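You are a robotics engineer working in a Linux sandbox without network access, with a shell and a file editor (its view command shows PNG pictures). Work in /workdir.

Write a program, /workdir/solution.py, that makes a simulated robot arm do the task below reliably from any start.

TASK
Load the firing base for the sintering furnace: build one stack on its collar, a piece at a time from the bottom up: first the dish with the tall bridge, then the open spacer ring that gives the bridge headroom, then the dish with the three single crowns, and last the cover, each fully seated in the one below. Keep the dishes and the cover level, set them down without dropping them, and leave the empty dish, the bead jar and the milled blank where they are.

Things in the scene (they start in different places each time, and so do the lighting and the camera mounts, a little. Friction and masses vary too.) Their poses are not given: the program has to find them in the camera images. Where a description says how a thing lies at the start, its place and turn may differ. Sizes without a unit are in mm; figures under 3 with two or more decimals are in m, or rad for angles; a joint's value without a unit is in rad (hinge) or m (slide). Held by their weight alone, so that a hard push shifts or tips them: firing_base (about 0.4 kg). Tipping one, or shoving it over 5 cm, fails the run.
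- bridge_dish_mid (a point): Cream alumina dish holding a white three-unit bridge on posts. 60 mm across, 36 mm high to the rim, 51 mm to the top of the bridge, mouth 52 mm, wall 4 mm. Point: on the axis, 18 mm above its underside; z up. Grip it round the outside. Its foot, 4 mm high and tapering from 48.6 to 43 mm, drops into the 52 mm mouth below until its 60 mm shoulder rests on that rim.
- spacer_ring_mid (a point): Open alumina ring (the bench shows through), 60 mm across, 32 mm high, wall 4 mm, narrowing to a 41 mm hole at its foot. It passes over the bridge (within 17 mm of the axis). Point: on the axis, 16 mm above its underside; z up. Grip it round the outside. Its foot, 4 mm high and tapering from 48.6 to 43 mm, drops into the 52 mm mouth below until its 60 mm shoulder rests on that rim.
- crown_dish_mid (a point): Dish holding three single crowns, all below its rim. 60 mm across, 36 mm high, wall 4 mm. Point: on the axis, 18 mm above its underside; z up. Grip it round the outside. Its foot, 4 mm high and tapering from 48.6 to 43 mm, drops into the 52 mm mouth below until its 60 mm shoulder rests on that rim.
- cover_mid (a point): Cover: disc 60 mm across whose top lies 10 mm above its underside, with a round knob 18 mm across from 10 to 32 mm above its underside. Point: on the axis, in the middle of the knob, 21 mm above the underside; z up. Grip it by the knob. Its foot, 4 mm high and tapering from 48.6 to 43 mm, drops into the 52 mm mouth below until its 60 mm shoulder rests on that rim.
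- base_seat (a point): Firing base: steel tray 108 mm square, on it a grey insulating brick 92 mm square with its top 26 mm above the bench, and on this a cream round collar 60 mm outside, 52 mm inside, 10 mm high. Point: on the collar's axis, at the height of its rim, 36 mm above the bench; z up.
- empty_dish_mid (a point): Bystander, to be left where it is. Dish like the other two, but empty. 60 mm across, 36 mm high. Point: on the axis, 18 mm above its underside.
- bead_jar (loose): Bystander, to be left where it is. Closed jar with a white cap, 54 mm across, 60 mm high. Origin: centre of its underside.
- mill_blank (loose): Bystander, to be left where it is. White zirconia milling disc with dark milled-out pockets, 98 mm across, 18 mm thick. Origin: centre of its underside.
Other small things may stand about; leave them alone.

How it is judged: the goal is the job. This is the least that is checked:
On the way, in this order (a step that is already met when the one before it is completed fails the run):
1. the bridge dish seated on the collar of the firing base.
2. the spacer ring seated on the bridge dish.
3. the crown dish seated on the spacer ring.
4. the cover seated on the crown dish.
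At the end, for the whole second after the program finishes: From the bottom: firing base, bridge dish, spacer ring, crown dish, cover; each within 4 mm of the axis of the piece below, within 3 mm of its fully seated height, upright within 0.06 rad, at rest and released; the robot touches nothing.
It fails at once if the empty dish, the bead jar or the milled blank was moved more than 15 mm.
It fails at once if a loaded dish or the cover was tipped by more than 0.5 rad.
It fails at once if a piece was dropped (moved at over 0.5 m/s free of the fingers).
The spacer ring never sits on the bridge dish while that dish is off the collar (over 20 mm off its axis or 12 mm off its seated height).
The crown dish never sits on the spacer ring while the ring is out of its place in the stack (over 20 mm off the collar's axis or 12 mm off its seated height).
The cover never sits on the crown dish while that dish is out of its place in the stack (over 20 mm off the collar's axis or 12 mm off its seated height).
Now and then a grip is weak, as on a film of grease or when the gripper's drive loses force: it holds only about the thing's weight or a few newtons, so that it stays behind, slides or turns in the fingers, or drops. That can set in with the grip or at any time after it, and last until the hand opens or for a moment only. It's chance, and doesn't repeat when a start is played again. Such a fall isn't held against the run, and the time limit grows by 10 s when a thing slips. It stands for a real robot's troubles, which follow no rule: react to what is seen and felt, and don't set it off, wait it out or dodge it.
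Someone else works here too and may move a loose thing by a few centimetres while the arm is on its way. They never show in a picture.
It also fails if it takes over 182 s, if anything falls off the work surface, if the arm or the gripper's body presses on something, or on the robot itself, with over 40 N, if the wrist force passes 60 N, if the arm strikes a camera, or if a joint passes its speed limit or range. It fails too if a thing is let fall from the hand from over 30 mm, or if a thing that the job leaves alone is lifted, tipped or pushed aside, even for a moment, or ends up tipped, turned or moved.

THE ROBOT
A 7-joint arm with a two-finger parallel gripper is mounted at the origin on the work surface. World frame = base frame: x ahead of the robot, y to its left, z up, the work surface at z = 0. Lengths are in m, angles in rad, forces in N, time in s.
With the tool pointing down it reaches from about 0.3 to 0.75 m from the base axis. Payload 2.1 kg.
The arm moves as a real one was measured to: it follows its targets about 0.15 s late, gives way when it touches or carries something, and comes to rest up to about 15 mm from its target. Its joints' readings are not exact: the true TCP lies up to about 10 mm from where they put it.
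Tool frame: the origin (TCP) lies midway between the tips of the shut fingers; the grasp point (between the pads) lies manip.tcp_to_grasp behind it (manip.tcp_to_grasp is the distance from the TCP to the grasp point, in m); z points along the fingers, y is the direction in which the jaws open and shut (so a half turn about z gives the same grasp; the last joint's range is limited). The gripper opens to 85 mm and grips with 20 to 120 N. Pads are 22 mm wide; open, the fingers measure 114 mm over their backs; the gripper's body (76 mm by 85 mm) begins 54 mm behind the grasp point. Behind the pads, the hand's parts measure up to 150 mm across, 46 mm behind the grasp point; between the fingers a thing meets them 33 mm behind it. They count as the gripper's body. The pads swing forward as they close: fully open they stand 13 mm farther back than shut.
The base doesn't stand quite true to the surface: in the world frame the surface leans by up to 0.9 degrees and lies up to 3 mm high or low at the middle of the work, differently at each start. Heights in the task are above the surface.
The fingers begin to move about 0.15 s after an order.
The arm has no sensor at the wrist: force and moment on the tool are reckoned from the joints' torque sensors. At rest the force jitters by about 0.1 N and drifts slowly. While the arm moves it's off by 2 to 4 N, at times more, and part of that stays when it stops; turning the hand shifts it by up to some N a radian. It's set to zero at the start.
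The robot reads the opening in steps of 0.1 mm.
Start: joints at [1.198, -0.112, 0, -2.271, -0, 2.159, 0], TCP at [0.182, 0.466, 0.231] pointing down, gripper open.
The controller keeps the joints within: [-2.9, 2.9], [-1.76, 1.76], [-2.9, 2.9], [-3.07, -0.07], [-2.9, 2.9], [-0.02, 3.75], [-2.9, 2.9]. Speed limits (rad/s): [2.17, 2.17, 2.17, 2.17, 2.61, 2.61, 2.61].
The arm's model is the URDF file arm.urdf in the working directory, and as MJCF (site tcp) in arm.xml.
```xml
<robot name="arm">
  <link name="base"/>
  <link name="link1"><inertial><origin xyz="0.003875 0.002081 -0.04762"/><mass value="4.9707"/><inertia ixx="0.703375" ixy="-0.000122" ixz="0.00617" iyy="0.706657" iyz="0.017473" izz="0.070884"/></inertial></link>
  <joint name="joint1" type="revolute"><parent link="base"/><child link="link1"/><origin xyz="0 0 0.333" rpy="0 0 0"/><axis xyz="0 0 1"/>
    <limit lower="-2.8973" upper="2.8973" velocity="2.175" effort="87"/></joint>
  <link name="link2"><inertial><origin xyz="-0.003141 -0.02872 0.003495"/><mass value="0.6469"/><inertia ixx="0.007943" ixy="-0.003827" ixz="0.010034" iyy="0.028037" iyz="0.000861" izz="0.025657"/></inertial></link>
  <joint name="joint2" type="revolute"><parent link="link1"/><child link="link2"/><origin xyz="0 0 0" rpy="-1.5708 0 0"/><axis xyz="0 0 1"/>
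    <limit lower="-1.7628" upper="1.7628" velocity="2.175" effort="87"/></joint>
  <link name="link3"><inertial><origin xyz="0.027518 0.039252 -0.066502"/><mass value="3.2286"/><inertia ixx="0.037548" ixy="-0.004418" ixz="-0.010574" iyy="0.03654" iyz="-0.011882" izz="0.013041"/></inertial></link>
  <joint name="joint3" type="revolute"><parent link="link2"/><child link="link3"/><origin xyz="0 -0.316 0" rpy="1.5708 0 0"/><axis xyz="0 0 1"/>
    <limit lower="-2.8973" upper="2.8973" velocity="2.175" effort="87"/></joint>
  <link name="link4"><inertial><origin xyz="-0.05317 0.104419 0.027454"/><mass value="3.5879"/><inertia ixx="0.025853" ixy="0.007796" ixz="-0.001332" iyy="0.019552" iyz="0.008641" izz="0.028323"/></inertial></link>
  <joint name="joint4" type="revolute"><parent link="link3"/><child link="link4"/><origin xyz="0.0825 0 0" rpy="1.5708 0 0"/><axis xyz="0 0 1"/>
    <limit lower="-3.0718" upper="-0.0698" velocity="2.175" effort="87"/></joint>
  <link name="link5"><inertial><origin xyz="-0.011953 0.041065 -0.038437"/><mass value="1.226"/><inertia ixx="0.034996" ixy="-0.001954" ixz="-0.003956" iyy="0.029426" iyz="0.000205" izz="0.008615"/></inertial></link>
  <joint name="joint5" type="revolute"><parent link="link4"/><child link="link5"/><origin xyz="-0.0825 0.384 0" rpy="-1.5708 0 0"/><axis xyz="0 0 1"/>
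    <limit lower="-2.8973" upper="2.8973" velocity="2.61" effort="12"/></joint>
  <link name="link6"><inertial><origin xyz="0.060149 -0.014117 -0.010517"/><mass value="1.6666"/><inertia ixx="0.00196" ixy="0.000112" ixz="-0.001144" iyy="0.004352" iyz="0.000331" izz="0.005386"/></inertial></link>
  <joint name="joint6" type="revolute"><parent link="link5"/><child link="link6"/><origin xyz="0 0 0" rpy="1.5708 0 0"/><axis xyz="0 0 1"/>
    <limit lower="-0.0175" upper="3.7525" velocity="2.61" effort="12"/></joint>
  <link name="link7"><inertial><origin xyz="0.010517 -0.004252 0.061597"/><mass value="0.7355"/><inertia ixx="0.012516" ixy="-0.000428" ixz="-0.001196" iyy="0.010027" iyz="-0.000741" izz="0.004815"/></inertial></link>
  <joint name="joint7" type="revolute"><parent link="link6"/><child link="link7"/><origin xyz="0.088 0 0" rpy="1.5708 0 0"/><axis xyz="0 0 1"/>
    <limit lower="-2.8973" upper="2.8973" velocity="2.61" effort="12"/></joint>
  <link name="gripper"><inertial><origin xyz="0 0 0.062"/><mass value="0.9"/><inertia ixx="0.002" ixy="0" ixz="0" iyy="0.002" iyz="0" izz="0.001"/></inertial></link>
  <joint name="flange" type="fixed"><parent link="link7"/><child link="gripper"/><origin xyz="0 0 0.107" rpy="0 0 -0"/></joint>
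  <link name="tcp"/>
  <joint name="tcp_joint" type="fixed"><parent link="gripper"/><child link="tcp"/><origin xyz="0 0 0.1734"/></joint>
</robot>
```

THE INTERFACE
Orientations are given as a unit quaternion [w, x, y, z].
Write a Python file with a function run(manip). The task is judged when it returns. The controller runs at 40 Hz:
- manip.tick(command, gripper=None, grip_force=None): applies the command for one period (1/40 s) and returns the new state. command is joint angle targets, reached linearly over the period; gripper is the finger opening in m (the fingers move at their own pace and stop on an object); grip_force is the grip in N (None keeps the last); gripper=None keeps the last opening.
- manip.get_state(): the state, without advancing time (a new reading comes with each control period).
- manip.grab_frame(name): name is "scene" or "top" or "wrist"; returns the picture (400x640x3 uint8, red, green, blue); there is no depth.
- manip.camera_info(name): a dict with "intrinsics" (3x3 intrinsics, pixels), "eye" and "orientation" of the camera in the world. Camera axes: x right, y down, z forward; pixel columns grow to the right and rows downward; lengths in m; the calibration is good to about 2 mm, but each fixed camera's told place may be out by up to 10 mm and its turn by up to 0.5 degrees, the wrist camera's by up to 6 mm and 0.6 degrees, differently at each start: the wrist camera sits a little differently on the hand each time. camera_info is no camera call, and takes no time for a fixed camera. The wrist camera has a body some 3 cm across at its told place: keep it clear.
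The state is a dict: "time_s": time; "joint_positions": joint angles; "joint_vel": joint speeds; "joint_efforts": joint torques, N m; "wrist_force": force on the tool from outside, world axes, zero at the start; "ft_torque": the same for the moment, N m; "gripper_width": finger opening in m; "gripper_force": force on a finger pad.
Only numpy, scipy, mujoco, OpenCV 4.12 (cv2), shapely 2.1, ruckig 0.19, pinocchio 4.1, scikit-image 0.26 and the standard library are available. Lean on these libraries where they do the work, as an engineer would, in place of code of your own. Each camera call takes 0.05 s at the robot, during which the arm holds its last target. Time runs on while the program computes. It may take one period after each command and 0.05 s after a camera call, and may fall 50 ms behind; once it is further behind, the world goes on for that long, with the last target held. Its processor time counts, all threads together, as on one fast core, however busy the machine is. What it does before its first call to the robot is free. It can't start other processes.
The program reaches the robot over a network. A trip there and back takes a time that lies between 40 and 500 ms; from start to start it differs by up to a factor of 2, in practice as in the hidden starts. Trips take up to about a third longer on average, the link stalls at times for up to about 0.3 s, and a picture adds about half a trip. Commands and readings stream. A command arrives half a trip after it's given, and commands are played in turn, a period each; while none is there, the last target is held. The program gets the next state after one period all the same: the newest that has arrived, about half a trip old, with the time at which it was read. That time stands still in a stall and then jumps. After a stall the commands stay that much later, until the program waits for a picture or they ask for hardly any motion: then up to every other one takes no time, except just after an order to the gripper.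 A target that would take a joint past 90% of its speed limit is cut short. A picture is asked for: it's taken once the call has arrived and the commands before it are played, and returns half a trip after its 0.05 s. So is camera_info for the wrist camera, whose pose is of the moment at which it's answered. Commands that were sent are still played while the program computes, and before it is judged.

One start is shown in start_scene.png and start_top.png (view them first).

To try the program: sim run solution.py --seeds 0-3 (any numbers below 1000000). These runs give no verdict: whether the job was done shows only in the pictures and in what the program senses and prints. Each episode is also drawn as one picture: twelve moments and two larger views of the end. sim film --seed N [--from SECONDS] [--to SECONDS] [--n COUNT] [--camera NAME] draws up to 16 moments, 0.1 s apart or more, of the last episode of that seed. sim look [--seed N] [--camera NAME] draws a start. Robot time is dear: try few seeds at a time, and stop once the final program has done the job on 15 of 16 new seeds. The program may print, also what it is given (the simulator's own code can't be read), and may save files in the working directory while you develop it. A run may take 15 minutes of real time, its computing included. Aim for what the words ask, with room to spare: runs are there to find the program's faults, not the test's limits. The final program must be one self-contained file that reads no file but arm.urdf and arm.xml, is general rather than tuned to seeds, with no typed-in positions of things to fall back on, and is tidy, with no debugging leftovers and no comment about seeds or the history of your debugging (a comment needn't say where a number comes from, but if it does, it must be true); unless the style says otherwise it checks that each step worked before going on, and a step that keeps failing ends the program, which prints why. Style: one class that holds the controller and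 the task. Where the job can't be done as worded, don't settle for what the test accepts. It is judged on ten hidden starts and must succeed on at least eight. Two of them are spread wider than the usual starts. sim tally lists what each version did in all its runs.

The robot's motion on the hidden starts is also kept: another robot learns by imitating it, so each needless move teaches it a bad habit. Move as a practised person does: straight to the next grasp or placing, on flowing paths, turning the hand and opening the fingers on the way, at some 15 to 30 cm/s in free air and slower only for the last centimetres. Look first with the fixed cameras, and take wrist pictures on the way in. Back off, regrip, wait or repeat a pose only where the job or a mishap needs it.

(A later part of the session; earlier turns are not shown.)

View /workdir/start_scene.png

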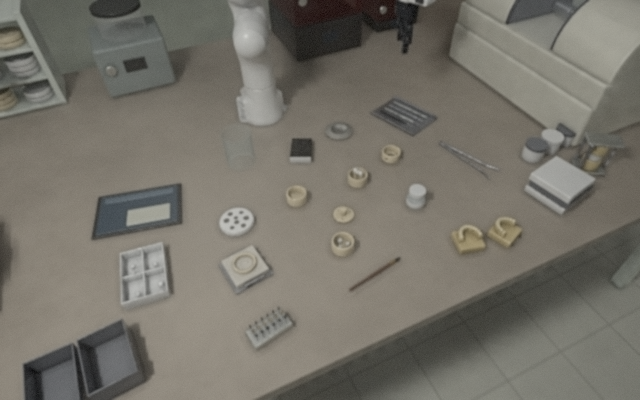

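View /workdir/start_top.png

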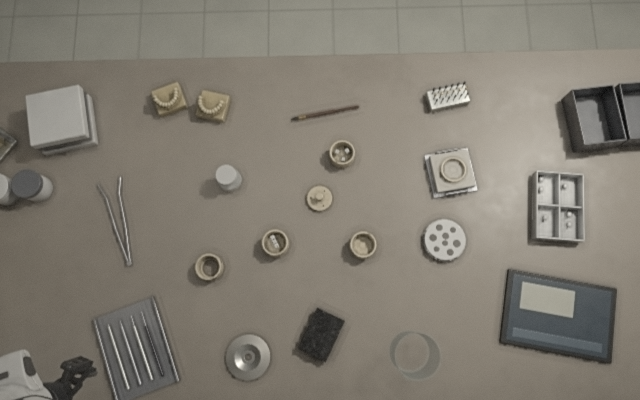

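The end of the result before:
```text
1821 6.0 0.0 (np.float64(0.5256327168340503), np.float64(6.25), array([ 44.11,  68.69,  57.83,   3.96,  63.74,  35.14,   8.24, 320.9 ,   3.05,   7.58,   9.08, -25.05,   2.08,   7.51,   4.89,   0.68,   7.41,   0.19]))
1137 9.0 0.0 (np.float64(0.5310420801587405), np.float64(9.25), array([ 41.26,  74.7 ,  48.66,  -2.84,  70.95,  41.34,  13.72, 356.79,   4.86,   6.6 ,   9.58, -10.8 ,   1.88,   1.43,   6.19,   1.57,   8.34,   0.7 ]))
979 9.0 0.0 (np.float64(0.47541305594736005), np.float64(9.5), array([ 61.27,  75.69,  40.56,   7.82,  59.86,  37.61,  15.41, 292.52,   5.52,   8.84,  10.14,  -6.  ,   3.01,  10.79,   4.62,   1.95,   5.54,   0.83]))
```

```bash
cd /workdir; cat > t15.py <<'E'
from off import *
M,Dd=L.model,L.data;M.opt.disableflags|=int(mujoco.mjtDisableBit.mjDSBL_CONSTRAINT);M.opt.gravity[:]=0
N=32;S=[]
for r,f in enumerate(sys.argv[1:]):
    G=pickle.load(open(f,'rb'))['log'];g=lambda k:np.array([l[k] for l in G]);t=g('time_s');q=g('joint_positions');v=g('joint_vel');W=g('wrist_force');cmd=g('cmd');late=g('late');dl=g('delay');gf=g('gripper_force')
    k=16;c=0
    while k<len(t)-N-2:
        s=slice(k,k+N);dt=np.diff(t[k-10:k+N])
        if late[s].max()<=1 and abs(W[s,2]).max()<6 and dt.min()>0 and dt.max()<.045 and np.ptp(q[s],axis=0).max()>.005 and np.ptp(gf[s])<5:
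            tt=np.mean(t[s]-np.arange(N)*.025)+np.arange(N)*.025;Q=np.array([np.interp(tt,t[s],q[s,j]) for j in range(7)]).T;Q[0]=q[k]+v[k]*(tt[0]-t[k]);Js=[];Ms=[];Cs=[]
            for a,b in zip(Q,v[s]):
                Js.append(L.forward(a)[2]);Dd.qvel[:]=b;mujoco.mj_forward(M,Dd);m=np.zeros((7,7))
                for j in range(7):mujoco.mj_mulM(M,Dd,m[j],np.eye(7)[j])
                Ms.append(m);Cs.append(Dd.qfrc_bias.copy())
            S.append((r,Q,v[k],cmd[k-16:k+N+1],np.array(Js),np.array(Ms),np.array(Cs),dl[k]));k+=14
        else:k+=1
r_,Q,V0,CM,JS,MS,CS,DL=[np.array(x) for x in zip(*S)];print(len(S),np.bincount(r_));nr=r_.max()+1
MI=np.linalg.inv(MS);JT=JS[:,:,:3].swapaxes(2,3)@JS[:,:,:3];JR=JS[:,:,3:].swapaxes(2,3)@JS[:,:,3:];I=np.arange(len(S))
mv=lambda A,x:np.einsum('nij,nj->ni',A,x)
def sim(x):
    Kq,Dq,fr,b=x[:28].reshape(4,7);kx,kr,dx,dr,ms=x[28:33];d=DL+x[33:][r_];q=Q[:,0].copy();v=V0.copy();out=[];h=.025/3;f=np.zeros_like(q)
    for k in range(N):
        out.append(q.copy());K=np.diag(Kq)+kx*JT[:,k]+kr*JR[:,k];B=np.diag(Dq)+dx*JT[:,k]+dr*JR[:,k];A=np.linalg.inv(MS[:,k]*ms+h*B)*h
        for s in range(3):
            u=16+k+(s+.5)/3-d;i=np.floor(u).astype(int);w=(u-i)[:,None];c=CM[I,i]*(1-w)+CM[I,i+1]*w
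            v=v+mv(A,mv(K,c-q)-mv(B,v)+b-CS[:,k]+f)
            for _ in range(3):
                for j in range(7):
                    n=np.clip(f[:,j]-v[:,j]/A[:,j,j],-fr[j],fr[j]);v=v+A[:,:,j]*(n-f[:,j])[:,None];f[:,j]=n
            q=q+h*v
    return np.stack(out,1)-Q
x0=np.r_[45,60,50,15,50,36,11, 7,8,6,3,3,4.5,1.2, 1,1.5,.9,.7,1.2,.85,.37, 0,1.2,0,-1.03,0,-.52,0, 380,6,15,1,1,np.zeros(nr)]
sp=np.r_[[30]*7,[4]*7,[.1,.1,.2,.1,.3,.1,.02],[.3]*7,200,10,20,2,.2,[1]*nr]
r=least_squares(lambda x:np.r_[sim(x).ravel()/.002,(x-x0)/sp*8],x0,x_scale=sp,max_nfev=15,loss='soft_l1',diff_step=None)
for x in (x0,r.x):e=sim(x);print(e.std((0,1))*1e3,np.einsum('nkij,nkj->nki',JS[:,:,:3],e).std((0,1))*1e3)
print(r.x[:28].reshape(4,7),r.x[28:]);np.save('fit.npy',r.x)
E
time python t15.py data/run_1799223595.11.pkl data/run_1799223526.69.pkl data/run_1799223545.10.pkl
```

```text
168 [78 55 35]
[ 9.93 10.22  0.98 10.06  0.36  6.65  8.39] [3.91 4.32 2.05]
[5.74 4.06 0.99 4.18 0.31 2.78 3.3 ] [1.97 2.56 1.73]
[[75.17 56.69 43.02 14.66 51.4  35.46  8.47]
 [10.11  8.38 12.1   3.51  2.91  3.4   0.97]
 [ 1.    1.05  0.92  0.51  1.19  1.04  0.23]
 [ 0.03  0.79 -0.07 -0.62 -0.   -0.29  0.02]] [259.88   7.07   2.53   1.06   0.65   0.97   0.88   2.09]

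real	0m15.189s
user	0m22.552s
sys	0m0.124s
```

```bash
cd /workdir; python - <<'E'
s=open('t15.py').read()
s=s.replace("d=DL+x[33:][r_]","d=DL+dd")
s=s[:s.index("r=least_squares")]+'''x=x0[:33].copy();x0=x0[:33];sp=sp[:33]
for it in range(5):
    g=np.arange(-2,5,.2);E=[]
    for a in g: dd=np.full(len(S),a);E.append((sim(x)**2).sum((1,2)))
    dd=g[np.argmin(E,0)]
    x=least_squares(lambda x:np.r_[sim(x).ravel()/.002,(x-x0)/sp*8],x,x_scale=sp,max_nfev=6,loss='soft_l1').x
    e=sim(x);print(e.std((0,1))*1e3,np.einsum('nkij,nkj->nki',JS[:,:,:3],e).std((0,1))*1e3)
print(x[:28].reshape(4,7),x[28:]);np.save('fit.npy',x)
for r in range(nr):print(dd[r_==r])
'''
open('t15.py','w').write(s)
E
time python t15.py data/run_1799223595.11.pkl data/run_1799223526.69.pkl data/run_1799223545.10.pkl
```

```text
168 [78 55 35]
[2.18 2.33 1.14 2.9  0.34 2.34 1.99] [1.47 1.57 1.69]
[1.87 1.87 1.04 2.64 0.33 2.14 1.24] [1.45 1.38 1.54]
[1.75 1.87 1.03 2.63 0.33 2.11 1.12] [1.45 1.31 1.53]
[1.69 1.85 1.02 2.64 0.33 2.1  1.1 ] [1.45 1.29 1.52]
[1.67 1.84 1.03 2.63 0.33 2.12 1.07] [1.46 1.29 1.52]
[[88.01 60.65 42.75 11.67 48.68 39.48 11.35]
 [12.3   8.81 17.68  3.54  2.99  4.15  1.4 ]
 [ 1.12  1.26  0.91  0.5   1.21  1.14  0.3 ]
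 [ 0.15  0.86 -0.   -0.68  0.01 -0.33  0.02]] [294.9    8.7    5.62   1.39   0.78]
[ 1.4  1.4  1.6  1.6  0.6  1.   1.   0.4  0.6 -0.2  1.4  0.2  0.6  0.6 -2.  -1.8  0.8  0.8  0.2  0.6 -0.2  0.2  0.4  4.2 -2.  -2.   0.6  0.4  0.4  0.6  0.6  1.2  1.2
  0.8  0.6  1.2  0.6  0.6 -0.  -1.4  0.6 -0.   0.4  0.2  0.4  0.4  0.6  0.6  1.   1.   1.   0.8  0.8  0.8  0.6  0.8  0.6  0.8  0.4  0.4  0.4  0.4  0.4  0.4  0.6  0.6
  0.8  1.8  1.8  2.   0.4  0.4  0.2  0.4  0.4  0.4  0.4  0.2]
[2.  2.  2.  2.2 0.4 1.  0.8 0.6 0.6 0.6 1.8 4.8 2.2 0.4 0.4 0.6 1.  0.6 0.8 0.6 0.8 0.8 0.6 0.6 0.8 0.8 0.2 0.2 0.2 0.2 0.2 0.2 0.4 0.6 0.4 0.2 0.2 0.4 0.6 0.6 0.2 0.4
 0.4 0.6 0.6 0.6 0.6 0.8 0.8 0.8 0.6 0.6 0.6 0.6 0.6]
[2.4 2.6 2.6 2.6 2.8 3.  3.2 2.  2.2 1.8 1.6 1.6 1.4 4.8 1.6 2.  1.6 4.8 4.8 1.2 1.2 1.  0.8 0.6 0.2 0.2 0.4 0.8 1.2 1.  0.8 1.  0.2 0.8 2.8]

real	0m34.752s
user	0m49.702s
sys	0m0.210s
```

```bash
cd /workdir; python - <<'E'
s=open('solution.py').read()
def cut(a,b,new):
    global s
    i=s.index(a);j=s.index(b,i) if b else len(s);s=s[:i]+new+s[j:]
def rep(a,b):
    global s
    assert a in s,a
    s=s.replace(a,b)
cut("JOINT_SPRING =","PAD_EDGES",'''JOINT_SPRING = np.array([80.0, 61.0, 45.0, 12.0, 50.0, 39.0, 11.0])
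JOINT_DAMPER = np.array([11.2, 8.8, 10.0, 3.5, 3.0, 4.1, 1.35])
TOOL_SPRING = np.repeat([300.0, 8.5], 3)
TOOL_DAMPER = np.repeat([6.0, 1.3], 3)
INERTIA_SHARE = 0.8
FRICTION = np.array([1.0, 1.2, 0.8, 0.5, 1.0, 1.0, 0.3])
SAG = np.array([0.0, 0.9, 0.0, -0.72, 0.0, -0.35, 0.0])
P=dict(flip=3.,dead=.0005,ki=.5,leak=.3,kp=0.,ff=1.,delta=.0015)

''')
cut("        self.sliding = np.clip(","        self.torque +=",'''        error = self.joint_error(jac) if learn and not self.stale else np.zeros(7)
        urge = P['flip'] * DT * (error - np.clip(error, -P['dead'], P['dead']))
        self.sliding = np.clip(self.sliding + (q - self.q + urge) / P['delta'], -1, 1)
        gain = P['ki'] / ((self.delay + self.late) * DT + 0.15)
        self.learned += DT * (gain * spring @ error - P['leak'] * self.learned)
        self.learned = np.clip(self.learned, -1.5, 1.5)
        wanted = (damper @ speed + INERTIA_SHARE * inertia + P['ff']*FRICTION * self.sliding - SAG
                  + self.learned + P['kp'] * spring @ error)
''')
rep('''    def matching_period(self):''','''    def joint_error(self, jac):
        """The joint motion that would bring the tool back on its path, discounted at speed.

        It spares the third and fifth joints, which friction holds still.
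        """
        back = self.matching_period()
        wanted = self.history[back][0]
        pace = np.linalg.norm(wanted - self.history[back - 1][0]) / DT
        weighted = jac.T / np.repeat([0.0005, 0.006], 3) ** 2 @ jac
        ease = np.array([0.05, 0.05, 0.002, 0.05, 0.004, 0.05, 0.05])
        error = np.linalg.solve(weighted + np.diag(ease ** -2),
                                weighted @ (wanted - self.state["joint_positions"]))
        return error / (1 + (pace / 0.4) ** 2)

    def matching_period(self):''')
rep('''        return min(range(-1 - self.delay, -2 - self.delay - self.late, -1),
                   key=lambda i: np.linalg.norm(self.history[i][1][:3] - self.tcp()))''','''        tcp = self.tcp()
        return min(range(-self.delay, -4 - self.delay - self.late, -1),
                   key=lambda i: np.linalg.norm(self.history[i][1][:3] - tcp))''')
open('solution.py','w').write(s)
E
cat > fake.py <<'E'
import solution;from solution import *
import multiprocessing as mp,sys
np.set_printoptions(precision=2,suppress=True,linewidth=170)
class Fake:
    def __init__(s,rng):
        s.m=m=mujoco.MjModel.from_xml_path('arm.xml');m.opt.gravity[:]=0;m.opt.timestep=.005;m.opt.integrator=3;m.dof_solimp[:,:2]=.999;m.dof_solref[:,0]=.01
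        x=np.load('fit.npy');y=np.r_[45,60,50,15,50,36,11, 7,8,6,3,3,4.5,1.2, 1,1.5,.9,.7,1.2,.85,.37, 0,1.2,0,-1.03,0,-.52,0, 380,6,15,1,1]
        w=rng.uniform(-.2,.8);x=x*(1-w)+y*w;x*=1+.1*rng.normal(size=33)
        s.Kq,m.dof_damping[:],m.dof_frictionloss[:],s.b=x[:28].reshape(4,7);s.K=np.repeat(x[28:30],3);s.B=np.repeat(x[30:32],3)
        m.body_mass*=x[32];m.body_inertia*=x[32]
        s.d=mujoco.MjData(m);q=np.array([1.198,-.112,0,-2.271,0,2.159,0]);s.d.qpos[:]=q;s.n=rng.integers(6,12);s.c=[q]*30;s.t=0;s.J=np.zeros((6,7));mujoco.mj_forward(m,s.d)
    def get_state(s): return dict(time_s=s.t,joint_positions=s.d.qpos.copy(),wrist_force=np.zeros(3),gripper_width=.06)
    def tick(s,c,*a):
        s.c.append(c);a,b=s.c[-1-s.n],s.c[-s.n];J=s.J;mujoco.mj_jacSite(s.m,s.d,J[:3],J[3:],0);K=np.diag(s.Kq)+J.T*s.K@J;B=J.T*s.B@J
        for i in range(5):
            s.d.qfrc_applied[:]=K@(a+(b-a)*(i+.5)/5-s.d.qpos)-B@s.d.qvel+s.b;mujoco.mj_step(s.m,s.d)
        s.t+=DT;return s.get_state()
def one(a):
    seed,p=a;solution.P.update(p);rng=np.random.default_rng(seed);F=Fake(rng);L=FurnaceLoader(F);L.delay=F.n-rng.integers(0,3);L.where={'base':np.array([2,2,0.])};out=[]
    for k in range(4):
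        g=np.r_[rng.uniform([.38,-.35],[.68,.35]),.1,rng.uniform(-.6,.6)]
        L.follow(L.route(g));L.wait(.075)
        for _ in range(F.n+4):L.state=F.tick(F.c[-1])
        L.history+=L.history[-1:]*(L.delay+1)
        g=g+np.r_[rng.normal(size=2)*.004-[.015,0],-.038,0];L.follow(L.approach(g,CREEP));e=[]
        for i in range(40):
            L.step(L.pose-[0,0,CREEP*DT,0]);e.append(np.hypot(*(L.tcp()-g[:3])[:2]))
        out.append([e[F.n+i]*1e3 for i in (0,12,24)]+[abs(L.lag()[2])*1e3,np.hypot(*L.forward(F.d.qpos)[1][:2,2])*1e3])
    return out
if __name__=='__main__':
  base=dict(solution.P)
  with mp.Pool(4) as pool:
    for p in eval(sys.argv[1]):
        E=np.vstack(pool.map(one,[(s,{**base,**p}) for s in range(20)]));print(p,E.mean(0),np.percentile(E,95,axis=0))
E
export OMP_NUM_THREADS=1 OPENBLAS_NUM_THREADS=1; time python fake.py "[{},dict(flip=0),dict(flip=1),dict(flip=6),dict(ki=.2),dict(ki=.9),dict(kp=.5),dict(kp=1),dict(ff=.8),dict(ff=.6),dict(leak=0),dict(leak=1),dict(delta=.0005),dict(delta=.004,flip=8),dict(dead=.0015)]"
```

```text
{} [1.48 0.86 0.62 0.16 0.93] [2.9  1.91 1.36 0.41 1.97]
{'flip': 0} [1.78 1.33 1.38 0.15 1.02] [3.64 2.71 2.8  0.3  2.19]
{'flip': 1} [1.76 1.07 0.98 0.19 1.1 ] [3.73 2.31 2.27 0.65 2.3 ]
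{'flip': 6} [1.2  0.82 0.52 0.16 0.91] [2.44 2.12 1.18 0.38 1.91]
{'ki': 0.2} [1.37 0.84 0.72 0.22 1.33] [2.48 1.49 1.34 0.6  2.97]
{'ki': 0.9} [1.64 1.17 0.9  0.16 1.41] [3.45 2.96 1.95 0.3  2.69]
{'kp': 0.5} [1.45 1.4  0.93 0.32 1.79] [2.6  3.37 2.63 1.19 4.54]
{'kp': 1} [1.91 2.43 2.77 1.19 5.43] [ 3.63  6.19  7.38  6.05 18.44]
{'ff': 0.8} [1.31 0.84 0.71 0.22 1.15] [2.51 1.65 1.36 0.68 2.67]
{'ff': 0.6} [1.33 0.97 0.86 0.38 1.71] [2.62 1.98 1.64 0.91 3.97]
{'leak': 0} [1.54 0.87 0.61 0.19 1.  ] [2.95 2.1  1.41 0.6  2.3 ]
{'leak': 1} [1.43 0.91 0.68 0.17 1.1 ] [2.66 2.06 1.44 0.39 2.46]
{'delta': 0.0005} [1.1  0.78 0.46 0.15 0.91] [2.14 1.97 1.02 0.32 1.93]
{'delta': 0.004, 'flip': 8} [1.65 0.86 0.66 0.17 1.17] [3.04 2.09 1.54 0.41 2.62]
{'dead': 0.0015} [1.56 0.96 0.7  0.17 0.93] [3.03 2.16 1.43 0.47 2.13]

real	0m17.202s
user	0m55.915s
sys	0m0.210s
```

```bash
cd /workdir; export OMP_NUM_THREADS=1 OPENBLAS_NUM_THREADS=1; python fake.py "[dict(flip=f,delta=d,ki=k,ff=ff,dead=.0007) for f,d in ((3,.0005),(6,.0005),(8,.001)) for k in (.2,.35) for ff in (.75,.9)]"
```

```text
{'flip': 3, 'delta': 0.0005, 'ki': 0.2, 'ff': 0.75, 'dead': 0.0007} [1.16 0.98 0.96 0.38 2.16] [2.09 1.84 1.78 1.24 4.88]
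{'flip': 3, 'delta': 0.0005, 'ki': 0.2, 'ff': 0.9, 'dead': 0.0007} [1.06 0.79 0.79 0.25 1.51] [1.94 1.57 1.42 0.82 3.73]
{'flip': 3, 'delta': 0.0005, 'ki': 0.35, 'ff': 0.75, 'dead': 0.0007} [1.17 0.9  0.83 0.31 1.61] [2.17 1.77 1.49 0.88 3.69]
{'flip': 3, 'delta': 0.0005, 'ki': 0.35, 'ff': 0.9, 'dead': 0.0007} [1.07 0.74 0.66 0.22 1.16] [2.07 1.28 1.22 0.64 2.54]
{'flip': 6, 'delta': 0.0005, 'ki': 0.2, 'ff': 0.75, 'dead': 0.0007} [1.14 0.96 0.95 0.38 2.16] [2.1  1.72 1.71 1.24 4.87]
{'flip': 6, 'delta': 0.0005, 'ki': 0.2, 'ff': 0.9, 'dead': 0.0007} [1.   0.79 0.75 0.25 1.51] [1.83 1.47 1.43 0.82 3.72]
{'flip': 6, 'delta': 0.0005, 'ki': 0.35, 'ff': 0.75, 'dead': 0.0007} [1.14 0.88 0.81 0.32 1.58] [2.01 1.64 1.52 0.85 3.66]
{'flip': 6, 'delta': 0.0005, 'ki': 0.35, 'ff': 0.9, 'dead': 0.0007} [0.99 0.75 0.65 0.22 1.15] [1.83 1.31 1.13 0.59 2.49]
{'flip': 8, 'delta': 0.001, 'ki': 0.2, 'ff': 0.75, 'dead': 0.0007} [1.21 0.98 0.98 0.37 2.15] [2.09 1.72 1.74 1.17 4.86]
{'flip': 8, 'delta': 0.001, 'ki': 0.2, 'ff': 0.9, 'dead': 0.0007} [1.08 0.8  0.78 0.27 1.52] [1.96 1.46 1.45 0.81 3.7 ]
{'flip': 8, 'delta': 0.001, 'ki': 0.35, 'ff': 0.75, 'dead': 0.0007} [1.2  0.89 0.83 0.32 1.58] [2.21 1.62 1.52 0.85 3.63]
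{'flip': 8, 'delta': 0.001, 'ki': 0.35, 'ff': 0.9, 'dead': 0.0007} [1.04 0.78 0.66 0.22 1.19] [1.86 1.36 1.16 0.6  2.53]
```

```bash
cd /workdir; python - <<'E'
s=open('solution.py').read()
def cut(a,b,new):
    global s
    i=s.index(a);j=s.index(b,i) if b else len(s);s=s[:i]+new+s[j:]
def rep(a,b):
    global s
    assert a in s,a
    s=s.replace(a,b)
cut("P=dict(","\nPAD_EDGES","")
cut("        urge = ","        self.torque +=",'''        urge = 5 * DT * (error - np.clip(error, -0.0007, 0.0007))
        self.sliding = np.clip(self.sliding + (q - self.q + urge) / 0.0006, -1, 1)
        gain = 0.4 / ((self.delay + self.late) * DT + 0.15)
        self.learned += DT * (gain * spring @ error - 0.3 * self.learned)
        self.learned = np.clip(self.learned, -1.5, 1.5)
        wanted = damper @ speed + INERTIA_SHARE * inertia + FRICTION * self.sliding - SAG + self.learned
''')
rep('''        return fall(view.grey) if signed else np.hypot(fall(view.grey), fall(view.tint))''',
'''        grey, tint = fall(view.grey), fall(view.tint)
        return grey + tint if signed else np.hypot(grey, tint)''')
rep('"""The fall in brightness across each pixel; unsigned, any step in brightness or tint."""','"""The fall from bright and cream to dark and grey across each pixel; unsigned, any step."""')
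rep("self.sample(view.grey, pixels)))","self.sample(view.grey + view.tint, pixels)))")
cut("    def rim_outline(","    def fit_close(",'''    def rim_outline(self, solid, span=np.pi):
        """A rim's edges about its centre, innermost last, and their copies nudged off the rim."""
        edges = [(OUTER, 1e-4)] if solid else [(OUTER, 1e-4), (INNER, -1e-4)]
        return np.array([np.vstack([self.circle(radius + side * nudge, span) for radius, nudge in edges])
                         for side in (0, 1)])

    def fit_rim(self, view, centre, solid, height_spread=0.02):
        """Centre of a level rim, the share of its inner edge in view, and the share of that which fits."""
        shape = self.rim_outline(solid)
        centre, hits = self.fit_edges(view, lambda x: x + shape, centre,
                                      np.array([0.02, 0.02, height_spread]), (4, 2.5, 2))
        hits = hits[-ARC_POINTS:]
        return centre, np.isfinite(hits).mean(), np.nansum(hits) / max(np.isfinite(hits).sum(), 15)

''')
rep("def circle(radius, count=80, span=np.pi):","def circle(radius, span=np.pi, count=ARC_POINTS):")
rep("PALM_ROW =","ARC_POINTS = 80\nPALM_ROW =")
rep("self.circle(OUTER + nudge, 40, 0.95)","self.circle(OUTER + nudge, 0.95, 40)")
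rep('''[self.rim_outline(name == "cover"), shoulder], 1)''','''[self.rim_outline(solid, 1.9 if solid else 2.2), shoulder], 1)''')
rep("        depth = SIZES[name][1] - FOOT\n",'        solid, depth = name == "cover", SIZES[name][1] - FOOT\n')
cut("    def locate(self","    def note(self",'''    def locate(self, view, name):
        """Finds a loose piece in a wrist picture, near where it was last known to be."""
        solid, near = name == "cover", self.where[name]
        for score, point in self.rim_candidates(view, near, 0.075, solid, (-0.010, 0.0, 0.010)):
            centre, _, quality = self.fit_rim(view, point, solid)
            features = self.features(view, centre)
            look = min(LOOKS, key=lambda n: self.unlikeness(features, n))
            if name == "spacer ring" and np.linalg.norm(centre - self.seated_rim(name)) < 0.02:
                look = name     # on the stack, the bridge shows through it
            self.note("locate", name, score, quality, features, (centre - self.where[name]) * 1e3)
            if score > 0.3 and quality > 0.65 and look == name:
                return centre
        return None

    def locate_held(self, view, name):
        """Centre and axis of the rim of the piece in the hand, which may have slid or turned."""
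        expected = view.tcp - view.tool[:, 2] * self.rim_over_tcp(name)

        def fit(guesses):
            return self.fit_close(view, name, expected, guesses.reshape(5, -1).T * 0.001,
                                  np.array([0.005, 0.001, 0.005, 0.002, 0.03]))

        x, quality = fit(np.mgrid[-5:5.1:0.5, -1:1.1, -4:4.1, 0:1, -30:31:30])
        self.note("held", quality, x * 1e3)
        if quality < 0.6:
            slipped, better = fit(np.mgrid[-12:13, 0:1, -6:25:1.5, 0:1, -400:401:80])
            self.note("held2", better, slipped * 1e3)
            if better > quality + 0.08:
                x, quality = slipped, better
        if quality < 0.35:
            x = np.zeros(5)
        return expected + view.tool @ x[:3], view.tool @ Rotation.from_rotvec([*x[3:], 0]).apply(-UP)

    def locate_seat(self, view, name, centre, axis):
        """The top rim of the stack, if the held piece leaves enough of it in view.

        Returns it, and whether the view was good enough to aim by.
        """
        ring = self.circle(OUTER + 0.0015)
        shoulder = centre - axis * (SIZES[name][1] - FOOT)
        outline = self.project(view, np.vstack([ring + centre, ring + shoulder]))
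        cv2.fillConvexPoly(view.free, cv2.convexHull(np.rint(outline).astype(np.int32)), 0)
        near = self.where["base"]
        if self.stacked:
            for score, point in self.rim_candidates(view, near, 0.005, False, (0.0,))[:1]:
                seat, visible, quality = self.fit_rim(view, point, False, 0.0002)
                self.note("seat0", score, visible, quality, view.tool.T @ (seat - near) * 1e3)
                if quality > 0.6:
                    # It was last measured from nearer than the mating depth, and now from farther.
                    return near + 0.45 * (seat - near), True
        lifts, spread = ((0.0,), 0.0002) if self.stacked else (np.arange(-2, 3) * 0.005, 0.005)
        for score, point in self.rim_candidates(view, near, 0.06, False, lifts)[:2]:
            seat, visible, quality = self.fit_rim(view, point, False, spread)
            self.note("seat", score, visible, quality, (seat - near) * 1e3)
            if score > 0.15 and quality > 0.65:
                return seat, visible > 0.55 and np.hypot(*(seat - view.tcp)[:2]) < 0.05
        return None, False

    def locate_released(self, view, name):
        """Centre of the rim and tilt of a piece just let go on the stack."""
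        expected = self.seated_rim(name)
        guesses = np.mgrid[-4:4.1:0.7, -4:4.1:0.7, -3:3.1, 0:1, 0:1].reshape(5, -1).T * 0.001
        x, quality = self.fit_close(view, name, expected, guesses,
                                    np.array([0.005, 0.005, 0.005, 0.02, 0.02]))
        self.note("released", quality, x * 1e3, self.state["gripper_width"])
        if quality < 0.5:
            raise Mishap("it is not seen on its seat")
        axis = view.tool @ Rotation.from_rotvec([*x[3:], 0]).apply(-UP)
        return expected + view.tool @ x[:3], np.hypot(*axis[:2])

''')
rep('''        lowest = max(self.pose[2]''','''        margin = min(MARGIN, self.clearance(goal[None])[0] - 0.002)
        lowest = max(self.pose[2]''')
rep("500 * max(MARGIN -","500 * max(margin -")
rep("else 0.011)","else 0.0125)")
cut("    def let_go(","    def check_load",'''    def let_go(self):
        """Opens the hand and notes a lost piece as lying on what is below the hand."""
        name, below = self.held, self.tcp()
        if np.hypot(*(below - self.where["base"])[:2]) < 0.04:
            self.where[name] = self.seated_rim(name)
        else:
            self.where[name] = np.r_[below[:2], self.bench_height() + SIZES[name][1]]
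        self.held, self.opening = None, OPEN

''')
rep('''    def proud(self):''','''    def bench_height(self):
        built = sum(SIZES[name][1] - FOOT for name in self.stacked)
        return self.where["base"][2] - built - SIZES["base"][1]

    def proud(self):''')
rep('''        built = sum(SIZES[name][1] - FOOT for name in self.stacked)
        things =''','        things =')
rep("base[2] - built - 0.010","self.bench_height() + BRICK_TOP")
rep("OUTER, INNER, FOOT = 0.030, 0.026, 0.004","OUTER, INNER, FOOT, BRICK_TOP = 0.030, 0.026, 0.004, 0.026")
rep("np.hypot(*miss[:2]) < 0.0038 and abs(miss[2]) < 0.0025","np.hypot(*miss[:2]) < 0.004 and abs(miss[2]) < 0.004")
cut("    def pick(self","    def run(self)",'''    def pick(self, name):
        """Looks at a piece on the way in and grips it."""
        grasp = self.where[name] - self.rim_over_tcp(name) * UP
        hover = np.r_[grasp[:2], self.where[name][2] - SIZES[name][1] + CRUISE - 0.005,
                      self.choose_yaw(grasp, name)]
        while self.clearance(hover[None], name)[0] < 0.010:
            hover[2] += 0.01
        poses = self.route(hover)
        self.follow(poses, 0.052 if name == "cover" else OPEN, len(poses) * 2 // 3)
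        self.wait(0.075)
        centre = self.locate(self.wrist_view(), name)
        if centre is None:
            self.find_again(name)
            raise Mishap("it was not where it was expected")
        if self.overhead_error is None:
            error = (centre - self.where[name]) * [1, 1, 0]
            self.overhead_error = error * (np.linalg.norm(error) < 0.022)
            self.where = {n: point + self.overhead_error for n, point in self.where.items()}
        self.where[name] = centre
        if not self.accept_if_seated(name, centre):
            self.grip(name)

    def grip(self, name):
        grasp = self.where[name] - self.rim_over_tcp(name) * UP
        yaw = self.pose[3]
        if self.clearance(np.r_[grasp, yaw][None], name)[0] < 0.010:
            yaw = self.choose_yaw(grasp, name)
        poses = self.approach(np.r_[grasp, yaw])
        self.follow(poses, 0.0, max(len(poses) - 4, 0))
        for i in range(round(2.0 / DT)):
            self.step(self.pose, self.state["gripper_width"] > self.grip_width(name) + 0.010)
            if self.state["gripper_force"] > 0.5 * GRIP_FORCE:
                break
        self.note("grip", i, self.state["gripper_width"], self.state["gripper_force"], self.lag() * 1e3)
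        if abs(self.state["gripper_width"] - self.grip_width(name)) > 0.004:
            raise Mishap("the fingers did not close on it")
        self.held = name

    def aim(self, name):
        """Carries the piece over the stack; returns the pose that seats it, and its tilt.

        The picture is taken from a little to one side, so that the camera sees past the load:
        more so for the collar, whose height is not yet known.
        """
        seated = self.where["base"] + (self.hang(name) - FOOT) * UP
        coming = self.pose[:2] - seated[:2]
        facing = None if self.stacked or np.hypot(*coming) < 0.05 else np.arctan2(coming[1], coming[0])
        yaw = self.choose_yaw(seated, "base", facing)
        aside = 0.012 if self.stacked else 0.028
        for _ in range(3):
            over = self.where["base"] + (self.hang(name) - FOOT + SEAT_GAP) * UP
            self.follow(self.route(np.r_[over + aside * self.down(yaw)[:, 0], yaw]))
            self.wait(0.075)
            view = self.wrist_view()
            self.check_load()
            centre, axis = self.locate_held(view, name)
            seat, good = self.locate_seat(view, name, centre, axis)
            aside = 0.06 if seat is None else 0.028
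            if seat is not None:
                self.where["base"] = seat
            if good:
                shoulder = view.tool.T @ (centre - axis * (SIZES[name][1] - FOOT) - view.tcp)
                return np.r_[seat - self.down(yaw) @ shoulder, yaw], np.hypot(*axis[:2])
        raise Mishap("the top of the stack is not seen")

    def lower(self, seated):
        """Sets the piece down until the stack bears it. Returns the height left over."""
        entry = seated[2] + FOOT + self.proud()
        start = min(entry + 0.009, self.pose[2] - 0.004)
        self.follow(self.approach(np.r_[seated[:2], start, seated[3]], CREEP))
        speed, patience = CREEP, 1.5
        while self.pose[2] > seated[2] - 0.020 and self.tcp()[2] > seated[2] - 0.006:
            at_mouth = entry + 0.001 < self.pose[2] < entry + 0.004
            astray = at_mouth and patience > 0 and np.hypot(*self.lag()[:2]) > 0.002
            patience -= astray * DT
            speed += 0.5 * ((0.0 if astray or self.stale else CREEP) - speed)
            self.step(self.pose - [0, 0, speed * DT, 0], self.tcp()[2] > seated[2] + 0.005)
            self.check_load()
            self.note2(self.tcp() - seated[:3])
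            held_back = self.tcp()[2] - self.history[-1 - self.delay - self.late][1][2]
            if self.push()[2] > (3.5 if held_back > 0.0035 else 8):
                break
        self.note("contact", (self.tcp() - seated[:3]) * 1e3, self.lag() * 1e3, self.push(), patience)
        return self.tcp()[2] - seated[2]

    def place(self, name):
        """Seats the held piece on the stack, lets go and checks it."""
        seated, tilt = self.aim(name)
        if self.lower(seated) > (0.003 if self.stacked else 0.005) + OUTER * tilt:
            raise Mishap("it came to rest above its seat")
        self.held, self.opening = None, OPEN
        self.where[name] = self.seated_rim(name)
        for pose in self.lift(self.tcp()[2] - self.pose[2]):
            self.step(pose, False)
        self.wait(0.05, False)
        centre, tilt = self.locate_released(self.wrist_view(), name)
        if tilt > 0.06 or not self.accept_if_seated(name, centre):
            self.where[name] = centre
            self.grip(name)
            raise Mishap("it did not sit true")

    def recover(self):
        """After a mishap: opens an empty hand, and lifts off whatever the hand bears on."""
        if not self.held:
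            self.opening = OPEN
            for _ in range(round(1.5 / DT)):
                if self.state["gripper_width"] > 0.070:
                    break
                self.step(self.pose, False)
        if self.tcp()[2] - self.pose[2] > 0.010 and self.state["wrist_force"][2] > 8:
            for pose in self.lift(self.tcp()[2] - self.pose[2] + 0.02):
                self.step(pose, False)
            self.wait(self.delay * DT)
        self.forces += [self.state["wrist_force"]] * 50

    def load(self, name):
        """Gets one piece onto the stack, and says whether that worked."""
        for _ in range(ATTEMPTS):
            try:
                if not self.held:
                    self.pick(name)
                if self.held:
                    self.place(name)
                return True
            except Mishap as mishap:
                print(f"{name}: {mishap}")
                self.recover()
        return False

    def note2(self, *a):
        pass

''')
rep("self.overhead_error = np.zeros(3)","self.overhead_error = None")
cut("        found = self.survey(self.overhead_view(), [n","    def pick(",'''        found = self.survey(self.overhead_view(), [n for n in LOOKS if n not in self.stacked],
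                            self.where["base"])
        if name not in found:
            raise Mishap("it is nowhere to be seen standing upright")
        self.where[name] = found[name] + (0 if self.overhead_error is None else self.overhead_error)

''')
rep("def survey(self, view, names):","def survey(self, view, names, stack=None):")
rep('''        found = {}
''','''        def at_height(point, z):
            return view.eye + (point - view.eye) * (view.eye[2] - z) / (view.eye[2] - point[2])

        found = {}
''')
cut("        return {name: view.eye + (point","    def rim_candidates","        return {name: at_height(point, SIZES[name][1]) for name, point in found.items()}\n\n")
rep("                strike(point, SIZES[name][0] + 0.015)\n","                strike(point, min(SIZES[name][0], 0.04))\n        if stack is not None:\n            strike(at_height(stack, points[0, 0, 2]), 0.04)\n")
rep("cost[row][column] < 35","cost[row][column] < 20")
rep("ATTEMPTS = 5","ATTEMPTS = 6")
open('solution.py','w').write(s)
E
cat > t16.py <<'E'
from off import *
import time
for f in sys.argv[1:]:
    D=pickle.load(open(f,'rb'));print(f)
    for i,p in enumerate(D['pics']):
        v=load(p);n=[n for n in ORDER if n in L.where][0];print(i,round(p['t'],1),n,end='');t=time.process_time()
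        try:
            if L.held:
                c,a=L.locate_held(v,n);L.locate_seat(v,n,c,a)
            elif abs(L.where[n][2]-v.tcp[2]-L.rim_over_tcp(n))<.02: L.locate_released(v,n)
            else: L.locate(v,n)
        except Mishap as m: print(m)
E
python t16.py data/run_1799223595.11.pkl data/run_1799223526.69.pkl data/run_1799223545.10.pkl; python show.py data/run_1799223595.11.pkl 4 9
```

View /workdir/z.png

```text
data/run_1799223595.11.pkl
0 3.7 bridge dish    locate bridge dish 0.672 0.775 [-0.05  0.   -0.28] [14.25 -2.48  2.55]
1 8.1 bridge dish    locate bridge dish 0.746 0.9 [-0.05  0.01 -0.28] [-2.44 -7.66 -0.5 ]
2 10.9 bridge dish    held 0.725 [-0.85 -0.05  0.01 -0.54 -5.55]
    seat 0.524 0.637 0.745 [-0.51 -1.1   0.83]
3 14.1 bridge dish    held 0.75 [-0.83 -0.07  0.03 -0.54 -3.32]
    seat 0.573 0.675 0.815 [-0.77 -0.73 -0.27]
4 17.4 bridge dish    released 0.615 [-0.18 -0.35 -1.75 -7.44  9.45] 0.085
5 18.6 bridge dish    locate bridge dish 0.618 0.825 [-0.05  0.01 -0.27] [ 1.12 -0.59  2.31]
6 20.9 bridge dish    held 0.648 [-1.68 -0.1  -5.45 -0.32  7.41]
    seat 0.537 0.637 0.784 [ 0.44 -1.83 -1.65]
7 23.9 bridge dish    held 0.724 [-1.7  -0.07 -5.5  -0.54  8.09]
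    seat 0.555 0.675 0.685 [ 0.78 -1.31  1.99]
8 27.2 bridge dish    released 0.595 [ 0.02 -0.1  -1.5  -7.65 15.09] 0.085
9 29.7 spacer ring    locate spacer ring 0.772 0.875 [ 0.02  0.   -0.45] [ 0.93 -6.34  2.06]
10 33.2 spacer ring    held 0.595 [ 0.47 -0.16 -1.59 -0.28 22.28]
    held2 0.61 [ 0.4  -0.17 -1.92 -0.39 18.81]
    seat0 0.258 0.425 0.794 [1.48 1.64 0.01]
11 36.1 spacer ring    released 0.585 [  0.68  -0.2   -0.02 -29.91  12.17] 0.085
12 38.8 crown dish    locate crown dish 0.732 0.838 [-0.04  0.1  -0.36] [-4.03 -5.02  3.12]
13 42.5 crown dish    held 0.662 [ 1.35 -0.12 -1.95 -0.15 -2.9 ]
    seat0 0.333 0.525 0.619 [0.16 1.94 0.  ]
14 43.6 crown dish    held 0.643 [ 1.32 -0.09 -1.99 -0.55 -6.37]
    seat0 0.649 1.0 0.225 [-1.11  3.69  4.67]
    seat 0.649 1.0 0.225 [ 1.44 -3.58 -4.67]
    seat 0.118 1.0 0.212 [-17.18  21.95  -0.01]
15 43.9 crown dish    held 0.665 [ 1.91 -0.12 -1.37 -0.23 39.41]
    seat0 0.665 1.0 0.362 [-0.1   3.92  2.17]
    seat 0.665 1.0 0.362 [ 2.37 -3.13 -2.16]
    seat 0.094 1.0 0.075 [ -7.79 -56.04   0.  ]
16 44.9 crown dish    held 0.699 [ 1.44 -0.11 -1.68 -0.35 -3.73]
    seat0 0.24 0.375 0.933 [1.31 1.66 0.01]
17 48.2 crown dish    released 0.595 [-0.78 -0.01  1.53  2.54 30.29] 0.085
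18 51.0 cover    locate cover 0.812 1.0 [ 0.05  0.   -0.08] [-3.12 -9.22  4.79]
19 54.9 cover    held 0.667 [-0.53  0.17  1.52  0.09 20.17]
    seat0 0.247 0.438 0.743 [ 1.09  2.21 -0.  ]
20 57.1 cover    locate cover 0.28 0.275 [-0.01  0.   -0.01] [-30.84  20.58  -9.93]
    locate cover 0.264 0.325 [0.03 0.01 0.05] [-8.7  -1.48  9.34]
    locate cover 0.25 0.212 [-0.01  0.06  0.02] [ 35.99 -16.26   9.07]
    locate cover 0.249 0.225 [0.03 0.03 0.14] [ 37.25  21.57 -18.67]
21 63.9 cover    locate cover 0.375 0.512 [ 0.05  0.01 -0.08] [ -1.61 -16.74   0.1 ]
    locate cover 0.224 0.188 [-0.    0.    0.03] [ 21.03 -56.52  -7.36]
    locate cover 0.163 0.2 [-0.    0.    0.08] [-51.89 -42.97  -7.45]
    locate cover 0.16 0.113 [-0.    0.    0.01] [58.47 33.19  1.85]
22 72.0 cover    locate cover 0.409 0.575 [ 0.05  0.   -0.06] [ -2.22 -17.41   1.96]
    locate cover 0.234 0.225 [-0.    0.    0.02] [ 20.8  -60.08 -12.48]
    locate cover 0.169 0.113 [-0.    0.    0.01] [55.9  35.37  8.41]
    locate cover 0.154 0.163 [-0.    0.   -0.02] [-59.4  -24.93  11.73]
data/run_1799223526.69.pkl
0 5.0 bridge dish    locate bridge dish 0.732 0.925 [-0.06  0.01 -0.38] [  4.15 -10.78  -3.98]
1 8.5 bridge dish    held 0.697 [ 2.17 -0.09 -0.56  0.2   2.96]
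    seat 0.558 0.662 0.981 [ 3.6   1.14 -4.45]
2 12.6 bridge dish    released 0.685 [ -1.38   0.25  -2.43  10.07 -16.37] 0.085
3 14.1 bridge dish    locate bridge dish 0.741 0.938 [-0.05  0.01 -0.51] [-1.27 -0.84  1.87]
4 15.5 spacer ring    locate spacer ring 0.77 0.988 [ 0.01  0.01 -0.57] [ 1.74  3.7  -2.71]
5 18.6 spacer ring    held 0.605 [-4.36 -0.05 -4.54 -0.28 33.43]
    seat0 0.4 0.463 0.919 [-0.76  0.73  0.03]
6 20.2 spacer ring    locate spacer ring 0.306 0.6 [-0.05  0.01 -0.65] [ 4.66  7.43 -6.61]
    locate spacer ring 0.127 0.25 [-0.1   0.02 -0.08] [-54.07   0.99   7.94]
    locate spacer ring 0.12 0.138 [-0.07  0.01 -0.21] [ 19.87 -63.14  -3.46]
    locate spacer ring 0.12 0.107 [ 0.    0.   -0.08] [ 52.55 -58.99 -13.48]
7 28.3 spacer ring    locate spacer ring 0.343 0.713 [-0.05  0.01 -0.4 ] [-1.9  19.61 -8.61]
    locate spacer ring 0.155 0.175 [-0.07  0.06  0.04] [ 38.53 -15.22  -8.48]
    locate spacer ring 0.144 0.196 [-0.06  0.   -0.01] [62.18 -2.31 11.82]
    locate spacer ring 0.113 0.225 [-0.1   0.01 -0.11] [  7.74 -40.4   -1.23]
8 36.5 spacer ring    locate spacer ring 0.347 0.625 [-0.05  0.01 -0.41] [-1.39 20.1  -9.6 ]
    locate spacer ring 0.173 0.161 [-0.06  0.   -0.01] [64.4  -1.85  8.28]
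    locate spacer ring 0.15 0.175 [-0.07  0.07 -0.02] [ 37.52 -10.09  11.41]
    locate spacer ring 0.138 0.3 [-0.1   0.01 -0.22] [-36.58 -26.07   1.43]
9 44.8 spacer ring    locate spacer ring 0.345 0.787 [-0.04  0.01 -0.4 ] [ -1.41  20.53 -10.81]
    locate spacer ring 0.173 0.207 [-0.05  0.    0.01] [59.94 -3.74 13.93]
    locate spacer ring 0.13 0.2 [-0.1   0.01 -0.2 ] [-38.14 -25.57   4.14]
    locate spacer ring 0.114 0.138 [-0.1   0.01 -0.17] [-14.5  -36.92   6.57]
data/run_1799223545.10.pkl
0 5.2 bridge dish    locate bridge dish 0.704 0.863 [-0.05  0.01 -0.31] [ 2.75 -6.02  2.79]
1 8.5 bridge dish    held 0.677 [-4.07 -0.15 -1.3  -0.34 14.88]
    seat 0.591 0.7 0.946 [-1.55 -2.84  1.27]
2 13.3 bridge dish    held 0.667 [-4.18 -0.11 -1.32 -0.12 18.48]
    seat 0.603 0.713 0.912 [0.03 0.78 0.05]
3 17.4 bridge dish    released 0.69 [ -1.26  -1.36  -0.76  -4.8  -14.22] 0.085
4 19.5 spacer ring    locate spacer ring 0.734 0.9 [ 0.01  0.01 -0.4 ] [1.94 4.47 2.76]
5 23.0 spacer ring    held 0.73 [-5.62 -0.27 -3.59 -0.09 23.6 ]
    seat0 0.305 0.438 0.771 [0.05 2.48 0.02]
6 27.4 spacer ring    released 0.63 [ -0.73  -1.12   0.07 -11.49  24.03] 0.085
7 29.9 crown dish    locate crown dish 0.739 0.95 [-0.04  0.1  -0.36] [4.79 1.11 2.38]
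8 33.5 crown dish    held 0.674 [-3.28 -0.14 -0.57 -0.19  4.85]
    seat0 0.229 0.463 0.703 [-0.26  3.79 -0.01]
9 34.6 crown dish    held 0.695 [-3.32 -0.09 -0.73 -0.34  6.07]
    seat0 0.688 1.0 0.287 [-1.    3.6   1.69]
    seat 0.688 1.0 0.287 [-2.21 -3.01 -1.7 ]
    seat 0.096 0.863 0.072 [38.81 28.96 -0.  ]
10 35.8 crown dish    held 0.69 [-3.28 -0.21 -0.57  0.03  6.73]
    seat0 0.157 0.263 0.905 [ 2.13 -1.37 -0.  ]
11 36.6 crown dish    held 0.701 [-3.36 -0.14 -0.84 -0.12  6.4 ]
    seat0 0.169 0.375 0.833 [ 2.04 -2.3   0.01]
12 37.7 crown dish    held 0.679 [-3.41 -0.12 -0.98 -0.28  7.76]
    seat0 0.701 1.0 0.35 [-0.54 -0.01  0.04]
    seat 0.701 1.0 0.35 [-0.49  0.23 -0.03]
    seat 0.097 1.0 0.087 [-17.83  51.4    0.01]
13 38.9 crown dish    held 0.69 [-3.32 -0.14 -0.74 -0.09  7.96]
    seat0 0.195 0.263 0.857 [ 2.59 -1.46 -0.01]
14 39.7 crown dish    held 0.684 [-3.28 -0.13 -0.66 -0.23  6.16]
    seat0 0.185 0.35 0.786 [ 2.8  -2.41  0.01]
15 40.9 crown dish    held 0.679 [-3.38 -0.13 -0.93 -0.48  7.81]
    seat0 0.688 1.0 0.287 [ 0.04 -0.3   0.54]
    seat 0.688 1.0 0.287 [ 0.18  0.25 -0.54]
    seat 0.093 1.0 0.037 [-43.32 -32.29   0.  ]
16 42.1 crown dish    held 0.701 [-3.26 -0.17 -0.6   0.21  5.7 ]
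    seat0 0.149 0.287 0.913 [ 2.54 -1.35  0.  ]
17 42.9 crown dish    held 0.684 [-3.34 -0.13 -0.76 -0.12  4.97]
    seat0 0.19 0.35 0.786 [ 2.47 -1.77  0.01]
18 44.2 crown dish    held 0.668 [-3.25 -0.16 -0.45 -0.38  6.09]
    seat0 0.677 1.0 0.338 [0.53 0.01 1.76]
    seat 0.677 1.0 0.338 [ 0.45 -0.27 -1.76]
    seat 0.089 1.0 0.062 [-51.93 -16.48   0.01]
19 45.3 crown dish    held 0.706 [-3.36 -0.16 -0.87 -0.02  6.24]
    seat0 0.171 0.287 0.87 [ 2.33 -1.24 -0.  ]
20 45.8 crown dish    held 0.706 [-3.32 -0.15 -0.66 -0.1   6.04]
    seat0 0.191 0.312 1.0 [ 1.46 -0.96 -0.  ]
21 46.9 crown dish    held 0.663 [-3.27 -0.15 -0.54 -0.5   6.1 ]
    seat0 0.7 1.0 0.275 [-0.49  0.21  0.03]
    seat 0.7 1.0 0.275 [-0.53  0.06 -0.03]
    seat 0.093 1.0 0.062 [-13.89 -53.08  -0.  ]
22 48.1 crown dish    held 0.706 [-3.35 -0.11 -0.85 -0.16  6.8 ]
    seat0 0.177 0.275 1.0 [ 2.66 -1.29 -0.01]
```

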